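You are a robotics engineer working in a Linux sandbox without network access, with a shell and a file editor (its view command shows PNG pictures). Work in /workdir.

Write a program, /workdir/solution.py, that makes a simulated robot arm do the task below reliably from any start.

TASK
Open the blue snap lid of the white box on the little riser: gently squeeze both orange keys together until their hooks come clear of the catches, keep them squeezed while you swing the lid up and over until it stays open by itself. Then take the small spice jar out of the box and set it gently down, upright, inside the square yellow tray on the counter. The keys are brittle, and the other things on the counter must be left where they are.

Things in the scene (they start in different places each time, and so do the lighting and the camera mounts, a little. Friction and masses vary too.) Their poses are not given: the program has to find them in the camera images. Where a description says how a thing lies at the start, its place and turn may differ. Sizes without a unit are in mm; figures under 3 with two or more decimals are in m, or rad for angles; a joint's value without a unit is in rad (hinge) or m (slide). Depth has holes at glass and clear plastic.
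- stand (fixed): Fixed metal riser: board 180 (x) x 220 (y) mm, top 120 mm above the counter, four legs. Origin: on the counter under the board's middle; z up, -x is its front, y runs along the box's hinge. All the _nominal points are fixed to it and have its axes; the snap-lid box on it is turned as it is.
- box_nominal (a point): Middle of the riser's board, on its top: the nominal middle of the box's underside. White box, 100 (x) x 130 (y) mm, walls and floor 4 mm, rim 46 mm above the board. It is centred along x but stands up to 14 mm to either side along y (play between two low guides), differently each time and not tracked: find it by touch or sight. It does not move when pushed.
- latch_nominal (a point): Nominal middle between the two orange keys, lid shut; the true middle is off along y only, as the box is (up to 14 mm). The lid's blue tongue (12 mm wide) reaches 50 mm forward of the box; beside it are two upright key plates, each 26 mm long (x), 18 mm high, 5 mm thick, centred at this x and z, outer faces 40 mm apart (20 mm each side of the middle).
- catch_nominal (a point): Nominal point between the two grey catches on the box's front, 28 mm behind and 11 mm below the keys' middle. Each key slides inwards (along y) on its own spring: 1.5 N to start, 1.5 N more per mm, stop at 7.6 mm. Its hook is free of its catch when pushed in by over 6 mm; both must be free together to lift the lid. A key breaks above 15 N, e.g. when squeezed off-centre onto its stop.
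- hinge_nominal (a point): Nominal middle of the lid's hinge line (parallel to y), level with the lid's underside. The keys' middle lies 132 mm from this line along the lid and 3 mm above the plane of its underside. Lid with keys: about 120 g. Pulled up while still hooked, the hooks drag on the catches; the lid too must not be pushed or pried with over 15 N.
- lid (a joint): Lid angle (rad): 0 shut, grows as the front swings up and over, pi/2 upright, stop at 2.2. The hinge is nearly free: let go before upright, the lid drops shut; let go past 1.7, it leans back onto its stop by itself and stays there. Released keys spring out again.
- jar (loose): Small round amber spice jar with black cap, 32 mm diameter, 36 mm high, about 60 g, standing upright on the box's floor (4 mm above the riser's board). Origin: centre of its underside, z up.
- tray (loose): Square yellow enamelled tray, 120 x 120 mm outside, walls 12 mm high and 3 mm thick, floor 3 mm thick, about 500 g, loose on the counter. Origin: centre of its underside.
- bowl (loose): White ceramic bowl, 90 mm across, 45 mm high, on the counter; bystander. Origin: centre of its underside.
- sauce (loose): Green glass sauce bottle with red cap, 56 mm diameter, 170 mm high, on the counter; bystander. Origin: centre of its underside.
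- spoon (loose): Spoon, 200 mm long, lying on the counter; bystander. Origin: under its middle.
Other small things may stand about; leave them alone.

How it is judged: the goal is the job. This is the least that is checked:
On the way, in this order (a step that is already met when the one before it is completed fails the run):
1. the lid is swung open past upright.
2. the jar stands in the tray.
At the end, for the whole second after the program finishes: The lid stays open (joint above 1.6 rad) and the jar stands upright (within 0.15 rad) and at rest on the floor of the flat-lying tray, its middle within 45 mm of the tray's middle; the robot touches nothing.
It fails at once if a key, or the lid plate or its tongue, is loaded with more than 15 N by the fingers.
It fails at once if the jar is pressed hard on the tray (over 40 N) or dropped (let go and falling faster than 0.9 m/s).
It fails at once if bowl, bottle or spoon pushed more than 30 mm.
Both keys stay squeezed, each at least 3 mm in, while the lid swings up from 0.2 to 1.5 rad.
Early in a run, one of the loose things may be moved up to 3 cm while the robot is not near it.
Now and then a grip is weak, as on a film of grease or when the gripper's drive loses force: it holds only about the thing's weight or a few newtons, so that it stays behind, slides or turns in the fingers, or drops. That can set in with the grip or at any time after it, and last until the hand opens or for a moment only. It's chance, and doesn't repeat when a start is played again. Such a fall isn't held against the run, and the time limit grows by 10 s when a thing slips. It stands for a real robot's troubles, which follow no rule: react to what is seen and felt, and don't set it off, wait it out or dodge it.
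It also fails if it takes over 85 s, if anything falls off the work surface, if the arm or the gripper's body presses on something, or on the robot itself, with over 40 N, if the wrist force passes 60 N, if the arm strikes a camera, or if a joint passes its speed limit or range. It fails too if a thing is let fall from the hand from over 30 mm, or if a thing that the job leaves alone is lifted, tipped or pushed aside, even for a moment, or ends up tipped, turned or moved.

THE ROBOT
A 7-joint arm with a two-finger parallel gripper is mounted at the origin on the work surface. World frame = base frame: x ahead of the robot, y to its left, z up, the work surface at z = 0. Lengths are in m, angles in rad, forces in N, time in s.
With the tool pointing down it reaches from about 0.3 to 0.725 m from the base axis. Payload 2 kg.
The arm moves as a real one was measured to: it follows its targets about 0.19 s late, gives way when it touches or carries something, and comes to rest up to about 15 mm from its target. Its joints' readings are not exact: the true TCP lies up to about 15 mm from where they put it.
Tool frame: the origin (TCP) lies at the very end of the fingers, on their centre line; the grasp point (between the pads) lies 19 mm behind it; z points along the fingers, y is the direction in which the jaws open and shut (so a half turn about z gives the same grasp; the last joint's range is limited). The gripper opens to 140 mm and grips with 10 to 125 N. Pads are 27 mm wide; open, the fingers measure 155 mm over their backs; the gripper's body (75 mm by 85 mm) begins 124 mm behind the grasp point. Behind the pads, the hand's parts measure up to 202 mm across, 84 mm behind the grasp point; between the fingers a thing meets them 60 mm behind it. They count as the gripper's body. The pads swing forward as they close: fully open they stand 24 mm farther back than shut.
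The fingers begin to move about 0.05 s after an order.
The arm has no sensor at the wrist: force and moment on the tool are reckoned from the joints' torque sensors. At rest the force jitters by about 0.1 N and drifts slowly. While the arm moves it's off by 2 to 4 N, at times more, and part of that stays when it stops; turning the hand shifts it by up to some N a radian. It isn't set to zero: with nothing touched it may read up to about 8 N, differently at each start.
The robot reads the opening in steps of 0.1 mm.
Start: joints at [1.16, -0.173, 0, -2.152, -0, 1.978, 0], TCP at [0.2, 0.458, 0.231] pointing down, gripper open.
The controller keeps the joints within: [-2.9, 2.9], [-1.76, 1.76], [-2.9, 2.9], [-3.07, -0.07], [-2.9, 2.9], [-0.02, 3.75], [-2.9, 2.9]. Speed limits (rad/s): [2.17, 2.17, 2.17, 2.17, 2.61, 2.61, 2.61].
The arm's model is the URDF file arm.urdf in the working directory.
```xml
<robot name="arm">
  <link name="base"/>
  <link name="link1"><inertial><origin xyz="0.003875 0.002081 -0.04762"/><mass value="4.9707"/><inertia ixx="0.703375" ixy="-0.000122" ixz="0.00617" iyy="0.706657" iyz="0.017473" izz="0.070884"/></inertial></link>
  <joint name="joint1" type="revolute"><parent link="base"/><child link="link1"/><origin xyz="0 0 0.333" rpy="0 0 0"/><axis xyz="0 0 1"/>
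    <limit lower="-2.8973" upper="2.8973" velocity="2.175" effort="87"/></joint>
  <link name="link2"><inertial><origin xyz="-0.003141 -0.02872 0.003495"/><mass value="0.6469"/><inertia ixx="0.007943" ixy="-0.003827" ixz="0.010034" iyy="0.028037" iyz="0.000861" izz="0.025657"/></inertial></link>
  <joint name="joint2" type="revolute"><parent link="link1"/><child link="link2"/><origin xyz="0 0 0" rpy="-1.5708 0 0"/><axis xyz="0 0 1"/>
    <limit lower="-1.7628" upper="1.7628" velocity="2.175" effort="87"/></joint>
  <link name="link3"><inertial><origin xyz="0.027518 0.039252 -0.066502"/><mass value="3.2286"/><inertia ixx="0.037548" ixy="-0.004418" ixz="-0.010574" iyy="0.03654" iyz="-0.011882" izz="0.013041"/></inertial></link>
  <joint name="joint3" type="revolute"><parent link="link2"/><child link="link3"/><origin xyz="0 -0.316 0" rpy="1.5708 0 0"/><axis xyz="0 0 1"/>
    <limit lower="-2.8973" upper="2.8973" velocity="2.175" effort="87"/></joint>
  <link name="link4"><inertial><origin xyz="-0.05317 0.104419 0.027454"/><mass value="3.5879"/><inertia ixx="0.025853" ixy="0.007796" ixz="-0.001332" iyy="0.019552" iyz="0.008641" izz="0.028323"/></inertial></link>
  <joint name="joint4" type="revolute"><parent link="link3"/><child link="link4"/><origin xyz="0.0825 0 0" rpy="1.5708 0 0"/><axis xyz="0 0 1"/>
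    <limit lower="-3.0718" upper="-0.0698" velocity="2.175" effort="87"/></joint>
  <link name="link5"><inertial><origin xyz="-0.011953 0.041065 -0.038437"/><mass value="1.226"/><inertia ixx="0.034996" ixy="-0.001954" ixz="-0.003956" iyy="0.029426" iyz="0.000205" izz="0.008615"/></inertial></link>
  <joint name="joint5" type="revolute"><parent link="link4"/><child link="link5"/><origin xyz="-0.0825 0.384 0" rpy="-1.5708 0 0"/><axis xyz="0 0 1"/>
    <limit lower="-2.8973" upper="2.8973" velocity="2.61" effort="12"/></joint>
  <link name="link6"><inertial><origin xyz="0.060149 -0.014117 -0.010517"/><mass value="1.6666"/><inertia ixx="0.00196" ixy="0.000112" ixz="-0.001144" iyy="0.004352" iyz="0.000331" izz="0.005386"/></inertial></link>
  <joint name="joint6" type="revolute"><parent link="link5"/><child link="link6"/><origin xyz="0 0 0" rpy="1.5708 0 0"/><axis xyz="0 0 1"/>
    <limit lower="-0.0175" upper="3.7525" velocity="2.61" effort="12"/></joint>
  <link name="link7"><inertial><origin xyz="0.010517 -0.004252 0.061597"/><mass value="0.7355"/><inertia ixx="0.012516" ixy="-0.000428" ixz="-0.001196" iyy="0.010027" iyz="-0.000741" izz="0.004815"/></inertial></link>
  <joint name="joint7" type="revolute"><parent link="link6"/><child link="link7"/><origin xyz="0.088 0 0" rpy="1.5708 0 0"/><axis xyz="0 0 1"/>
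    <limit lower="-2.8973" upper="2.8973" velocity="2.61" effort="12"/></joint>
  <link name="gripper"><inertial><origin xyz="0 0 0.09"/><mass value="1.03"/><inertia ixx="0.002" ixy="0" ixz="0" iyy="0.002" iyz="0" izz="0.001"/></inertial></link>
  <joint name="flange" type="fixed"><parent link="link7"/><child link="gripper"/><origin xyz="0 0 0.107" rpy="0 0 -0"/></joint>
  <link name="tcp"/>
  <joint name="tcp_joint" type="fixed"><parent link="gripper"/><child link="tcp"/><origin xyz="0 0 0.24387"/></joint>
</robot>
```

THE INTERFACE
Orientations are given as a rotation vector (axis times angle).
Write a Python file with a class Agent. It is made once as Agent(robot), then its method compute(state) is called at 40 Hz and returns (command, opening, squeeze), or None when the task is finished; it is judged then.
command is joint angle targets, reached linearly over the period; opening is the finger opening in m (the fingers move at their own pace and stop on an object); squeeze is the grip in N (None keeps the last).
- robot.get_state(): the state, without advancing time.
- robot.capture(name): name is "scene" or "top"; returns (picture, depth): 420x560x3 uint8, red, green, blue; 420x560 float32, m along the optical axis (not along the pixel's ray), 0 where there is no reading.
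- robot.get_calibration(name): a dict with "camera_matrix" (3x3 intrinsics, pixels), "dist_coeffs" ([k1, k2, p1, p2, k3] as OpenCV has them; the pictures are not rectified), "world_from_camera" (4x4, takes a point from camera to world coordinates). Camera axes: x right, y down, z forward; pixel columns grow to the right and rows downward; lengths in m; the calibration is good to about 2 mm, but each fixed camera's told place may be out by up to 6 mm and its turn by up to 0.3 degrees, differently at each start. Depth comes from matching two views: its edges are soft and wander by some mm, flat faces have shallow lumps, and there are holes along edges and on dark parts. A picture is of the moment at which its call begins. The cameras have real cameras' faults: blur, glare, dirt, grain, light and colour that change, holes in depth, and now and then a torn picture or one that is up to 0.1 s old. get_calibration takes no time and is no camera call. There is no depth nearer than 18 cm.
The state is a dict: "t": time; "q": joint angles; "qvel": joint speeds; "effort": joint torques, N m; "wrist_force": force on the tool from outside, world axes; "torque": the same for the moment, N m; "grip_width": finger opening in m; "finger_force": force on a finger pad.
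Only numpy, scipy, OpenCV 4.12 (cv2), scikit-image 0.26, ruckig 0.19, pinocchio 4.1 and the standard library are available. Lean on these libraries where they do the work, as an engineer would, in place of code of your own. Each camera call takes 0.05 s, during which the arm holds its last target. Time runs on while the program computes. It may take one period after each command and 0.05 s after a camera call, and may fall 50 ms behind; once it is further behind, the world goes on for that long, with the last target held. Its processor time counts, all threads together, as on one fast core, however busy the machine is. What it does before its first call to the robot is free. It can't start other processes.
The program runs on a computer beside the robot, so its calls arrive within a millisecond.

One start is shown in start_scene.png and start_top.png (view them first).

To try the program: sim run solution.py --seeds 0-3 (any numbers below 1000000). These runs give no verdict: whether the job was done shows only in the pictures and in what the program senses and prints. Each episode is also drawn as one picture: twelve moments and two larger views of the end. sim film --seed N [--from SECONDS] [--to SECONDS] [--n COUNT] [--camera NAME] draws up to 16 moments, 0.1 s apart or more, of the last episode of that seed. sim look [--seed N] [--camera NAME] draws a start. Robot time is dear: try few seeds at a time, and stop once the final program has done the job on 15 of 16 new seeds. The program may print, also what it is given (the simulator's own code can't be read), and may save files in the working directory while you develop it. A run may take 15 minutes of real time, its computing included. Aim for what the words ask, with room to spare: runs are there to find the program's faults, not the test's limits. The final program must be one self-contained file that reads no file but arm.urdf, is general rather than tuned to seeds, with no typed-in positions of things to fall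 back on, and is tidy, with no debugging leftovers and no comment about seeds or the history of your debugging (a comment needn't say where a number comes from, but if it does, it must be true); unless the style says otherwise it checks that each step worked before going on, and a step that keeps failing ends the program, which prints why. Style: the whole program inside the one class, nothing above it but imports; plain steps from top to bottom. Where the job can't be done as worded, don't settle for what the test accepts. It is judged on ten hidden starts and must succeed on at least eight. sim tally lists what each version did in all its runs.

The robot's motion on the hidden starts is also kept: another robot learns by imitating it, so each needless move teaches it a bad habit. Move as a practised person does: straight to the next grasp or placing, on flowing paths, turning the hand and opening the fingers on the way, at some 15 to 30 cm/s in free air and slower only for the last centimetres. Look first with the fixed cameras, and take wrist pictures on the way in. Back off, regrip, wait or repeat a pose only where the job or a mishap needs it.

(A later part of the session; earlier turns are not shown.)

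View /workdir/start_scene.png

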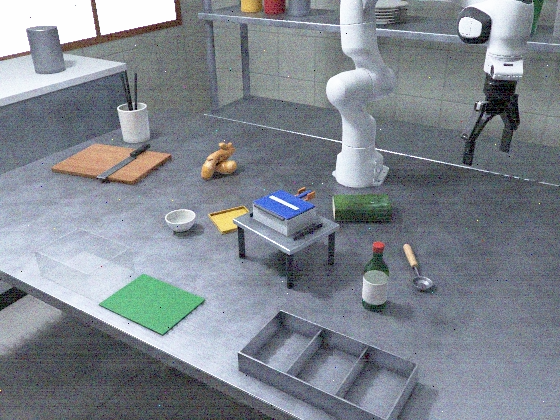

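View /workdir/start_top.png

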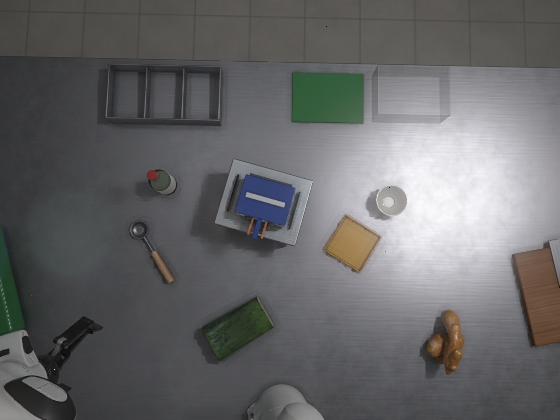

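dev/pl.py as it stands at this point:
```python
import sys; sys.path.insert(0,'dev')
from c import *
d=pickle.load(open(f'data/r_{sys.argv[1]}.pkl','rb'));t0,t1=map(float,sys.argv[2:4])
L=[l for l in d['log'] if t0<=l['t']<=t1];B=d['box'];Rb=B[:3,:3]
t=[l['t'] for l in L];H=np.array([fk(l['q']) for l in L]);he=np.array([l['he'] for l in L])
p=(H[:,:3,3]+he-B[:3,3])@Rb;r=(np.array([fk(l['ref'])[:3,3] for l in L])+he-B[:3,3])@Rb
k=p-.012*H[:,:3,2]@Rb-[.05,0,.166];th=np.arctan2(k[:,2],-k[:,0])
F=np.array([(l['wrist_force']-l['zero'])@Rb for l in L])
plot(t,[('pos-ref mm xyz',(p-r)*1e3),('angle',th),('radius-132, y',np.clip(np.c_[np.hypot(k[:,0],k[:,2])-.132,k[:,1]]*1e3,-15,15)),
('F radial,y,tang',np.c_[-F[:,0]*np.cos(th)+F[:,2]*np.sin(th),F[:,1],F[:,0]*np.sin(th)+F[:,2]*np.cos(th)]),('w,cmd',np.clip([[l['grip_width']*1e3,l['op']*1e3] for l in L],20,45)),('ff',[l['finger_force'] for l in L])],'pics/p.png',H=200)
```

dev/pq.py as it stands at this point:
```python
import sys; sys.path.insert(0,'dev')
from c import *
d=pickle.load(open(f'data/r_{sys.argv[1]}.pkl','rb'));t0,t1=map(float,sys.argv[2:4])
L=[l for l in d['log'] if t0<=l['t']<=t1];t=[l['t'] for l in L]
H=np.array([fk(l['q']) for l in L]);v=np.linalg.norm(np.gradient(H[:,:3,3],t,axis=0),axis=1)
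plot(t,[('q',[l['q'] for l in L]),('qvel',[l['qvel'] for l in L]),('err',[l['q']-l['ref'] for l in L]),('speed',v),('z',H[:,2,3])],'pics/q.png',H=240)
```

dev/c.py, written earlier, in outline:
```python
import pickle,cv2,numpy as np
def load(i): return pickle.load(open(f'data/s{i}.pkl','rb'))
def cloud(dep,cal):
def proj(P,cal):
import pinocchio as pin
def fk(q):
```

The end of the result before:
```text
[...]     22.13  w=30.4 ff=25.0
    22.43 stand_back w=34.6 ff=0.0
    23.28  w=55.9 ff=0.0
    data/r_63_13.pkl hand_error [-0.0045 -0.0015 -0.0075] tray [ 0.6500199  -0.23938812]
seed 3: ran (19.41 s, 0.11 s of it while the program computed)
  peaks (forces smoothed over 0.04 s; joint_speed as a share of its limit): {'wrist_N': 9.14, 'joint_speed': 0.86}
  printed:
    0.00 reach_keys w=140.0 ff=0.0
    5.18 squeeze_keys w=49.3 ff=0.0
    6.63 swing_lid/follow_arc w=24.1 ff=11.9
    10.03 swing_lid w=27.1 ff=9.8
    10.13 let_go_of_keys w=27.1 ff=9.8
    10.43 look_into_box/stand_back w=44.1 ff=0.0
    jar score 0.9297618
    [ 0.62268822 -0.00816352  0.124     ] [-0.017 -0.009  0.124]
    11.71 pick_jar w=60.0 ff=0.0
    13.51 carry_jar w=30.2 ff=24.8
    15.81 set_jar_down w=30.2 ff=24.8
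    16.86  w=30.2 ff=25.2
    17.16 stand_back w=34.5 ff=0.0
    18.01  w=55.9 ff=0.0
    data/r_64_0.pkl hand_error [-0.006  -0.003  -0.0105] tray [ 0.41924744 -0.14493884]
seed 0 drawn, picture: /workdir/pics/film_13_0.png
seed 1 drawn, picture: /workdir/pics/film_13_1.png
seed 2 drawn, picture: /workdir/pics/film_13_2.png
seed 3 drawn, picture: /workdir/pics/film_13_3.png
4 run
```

```bash
cd /workdir; python3 dev/pl.py 63_13 3 25; python3 dev/pq.py 58_5 0 25
```

View /workdir/pics/p.png

View /workdir/pics/q.png

View /workdir/pics/film_13_0.png

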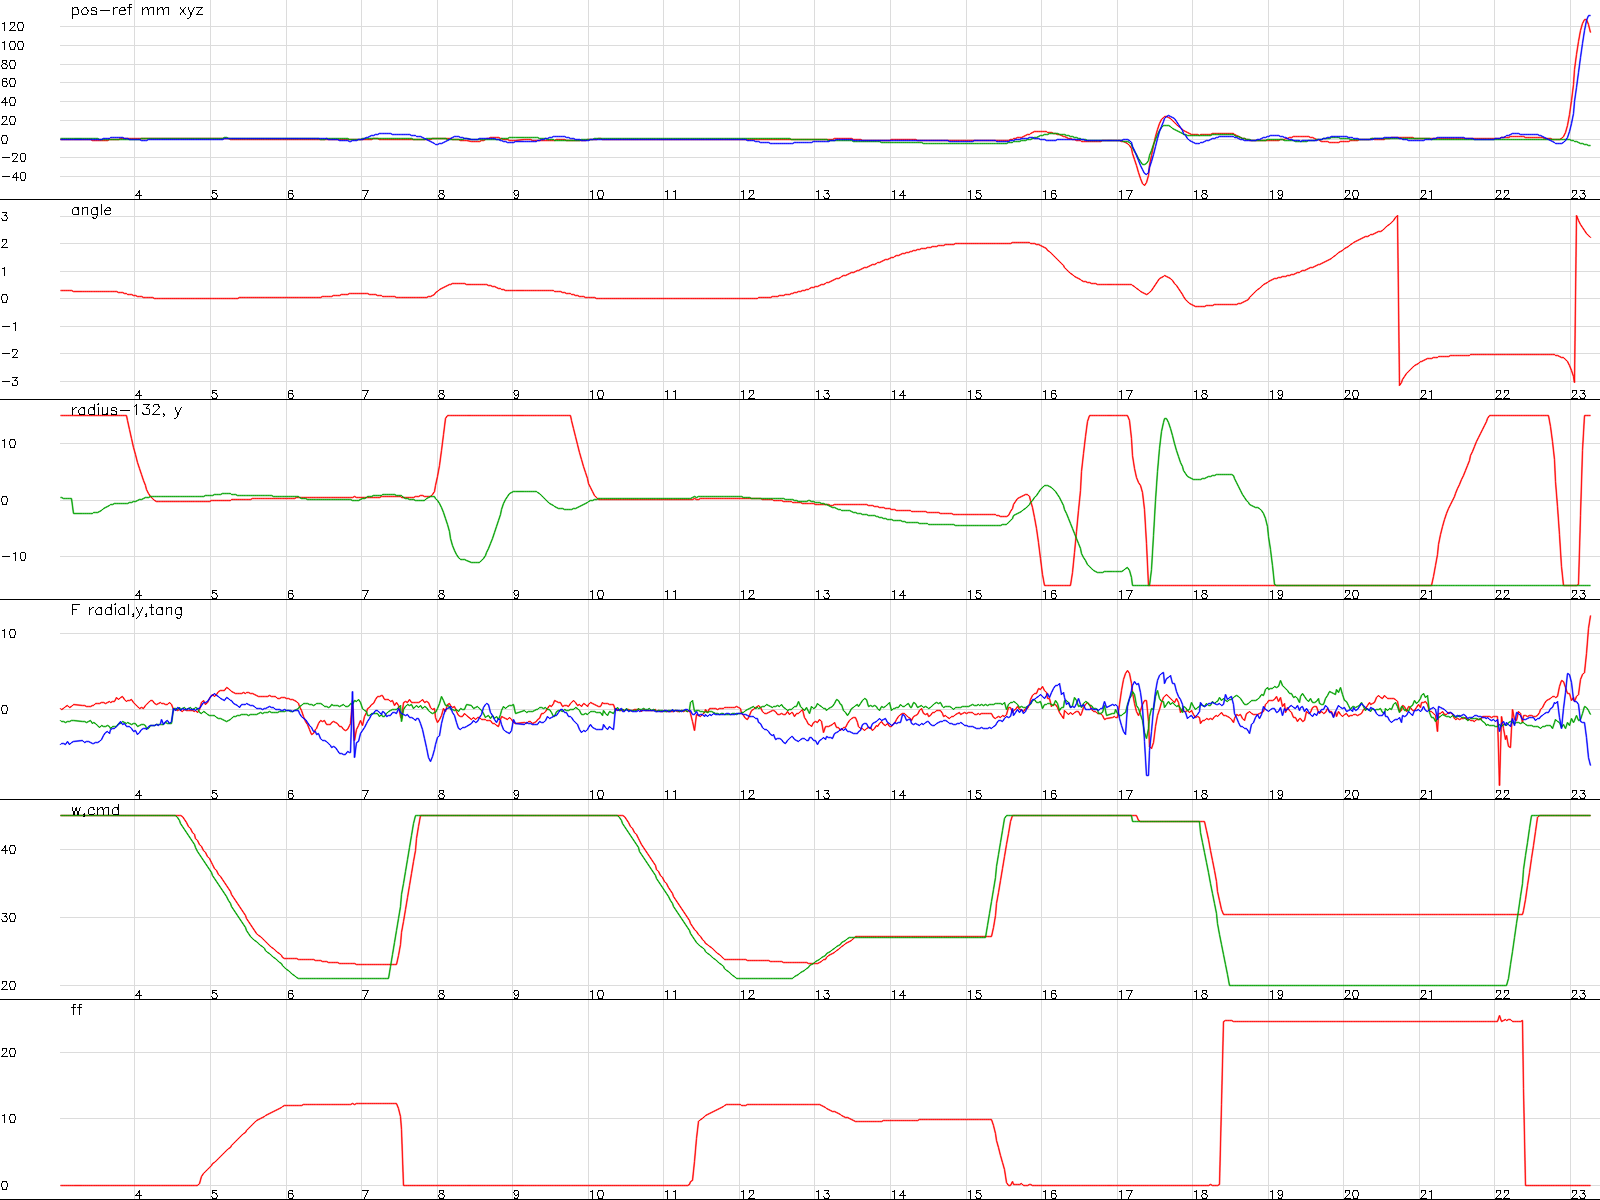

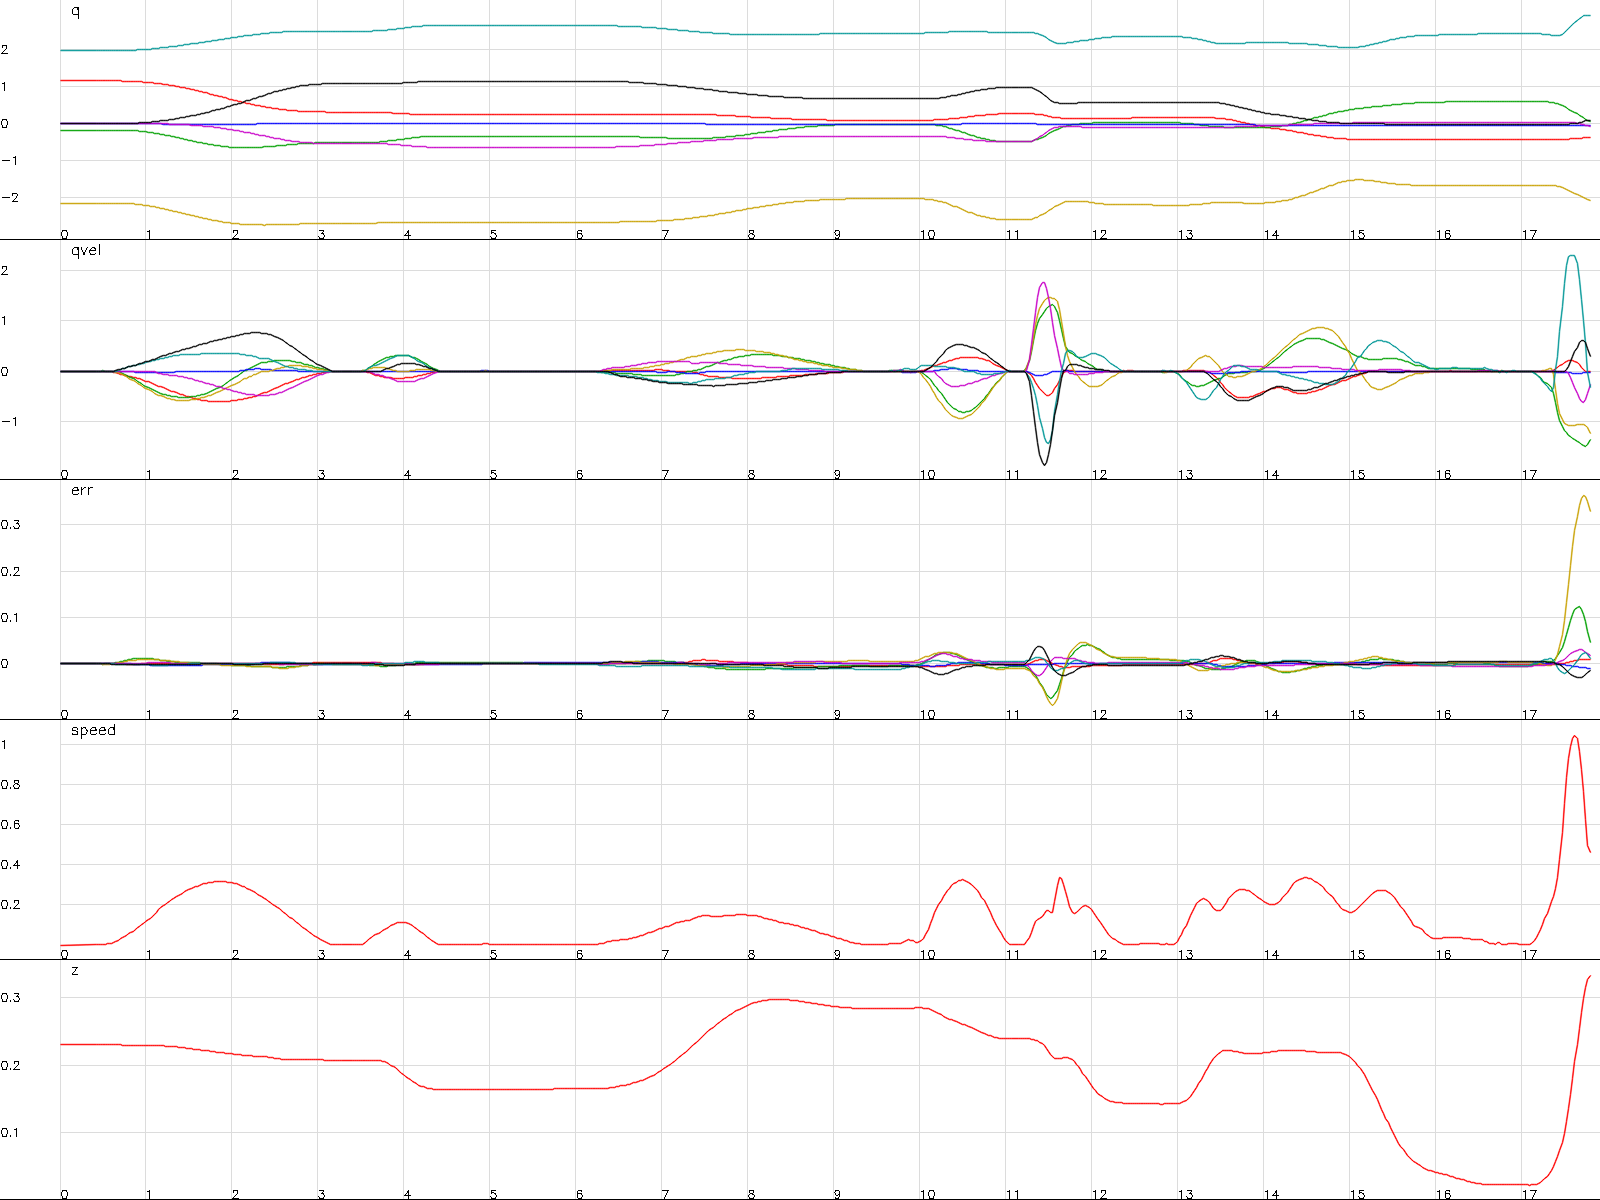

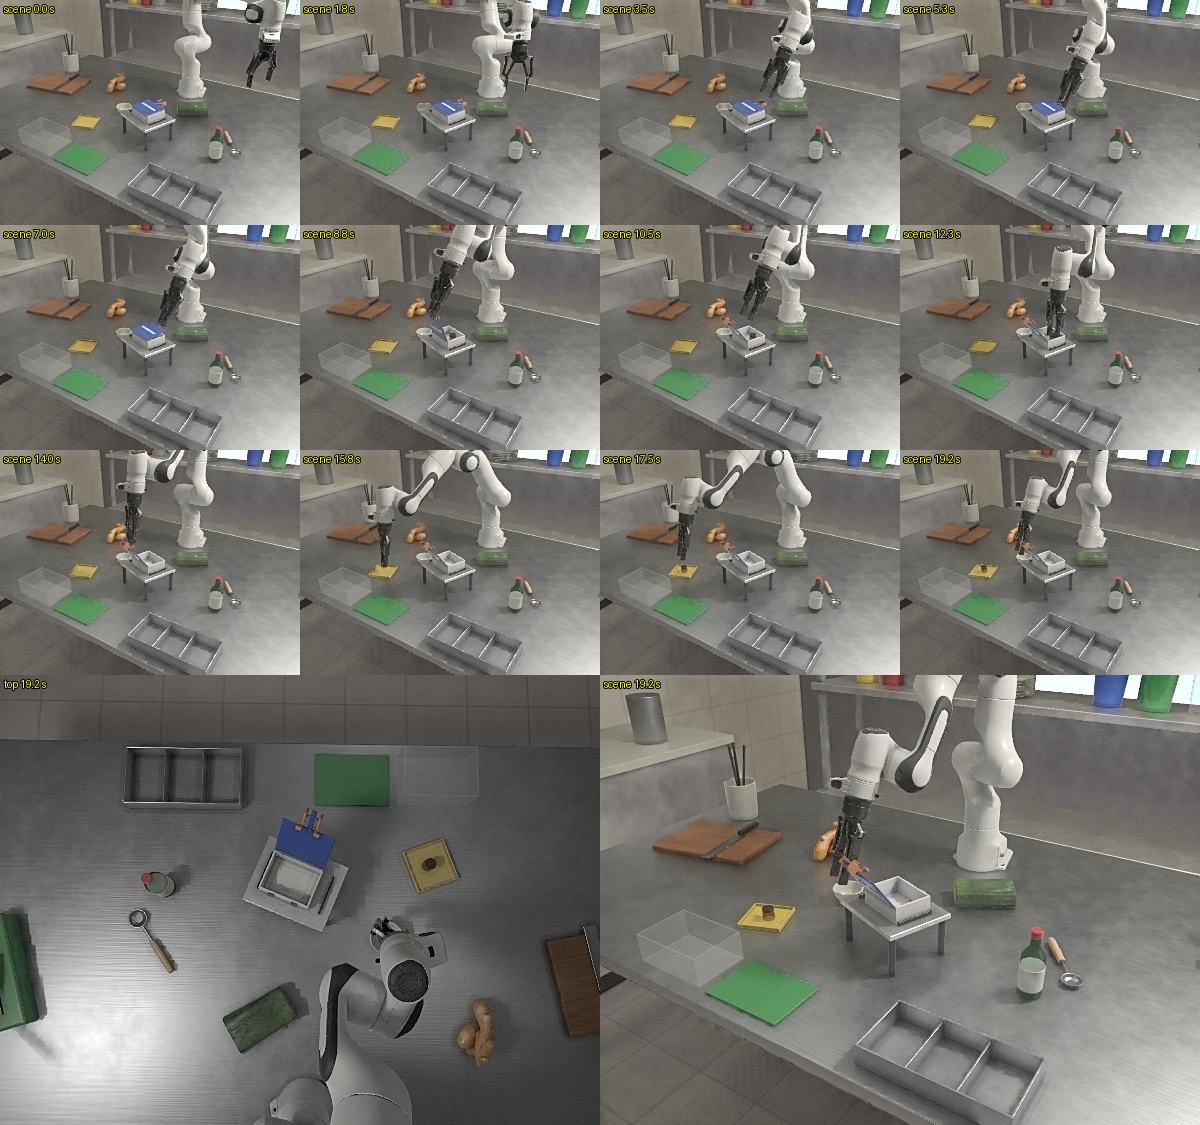

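```bash
cd /workdir; cat > dev/pj.py <<'E'
import sys; sys.path.insert(0,'dev')
from c import *
rows=[]
for fn,tr in (('58_5',(.644,-.338)),('63_19',(.486,-.241)),('63_13',(.65,-.239)),('64_0',(.419,-.145))):
  d=pickle.load(open(f'data/r_{fn}.pkl','rb'));out=[]
  for (n,st,(im,dep)),c in zip(d['pics'][-3:],(d['box'][:3,3]+[0,0,.16],np.r_[tr,0.01],np.r_[tr,0.01])):
    cal=d['cal'][n];u,v=proj(c,cal).astype(int);sl=np.s_[v-35:v+35,u-35:u+35]
    out.append(cv2.resize(im[sl][...,::-1],None,fx=4,fy=4,interpolation=cv2.INTER_CUBIC))
    z=np.clip((np.nan_to_num(cloud(dep,cal)[sl][...,2],nan=0)-c[2]+.04)/.1*255,0,255).astype(np.uint8)
    z=cv2.applyColorMap(z,cv2.COLORMAP_JET); z[dep[sl]<=0]=0
    out.append(cv2.resize(z,None,fx=4,fy=4,interpolation=cv2.INTER_NEAREST))
  rows.append(np.hstack(out))
cv2.imwrite('pics/z.png',np.vstack(rows))
E
python3 dev/pj.py; python3 dev/pl.py 58_5 3.4 11
```

View /workdir/pics/z.png

View /workdir/pics/p.png

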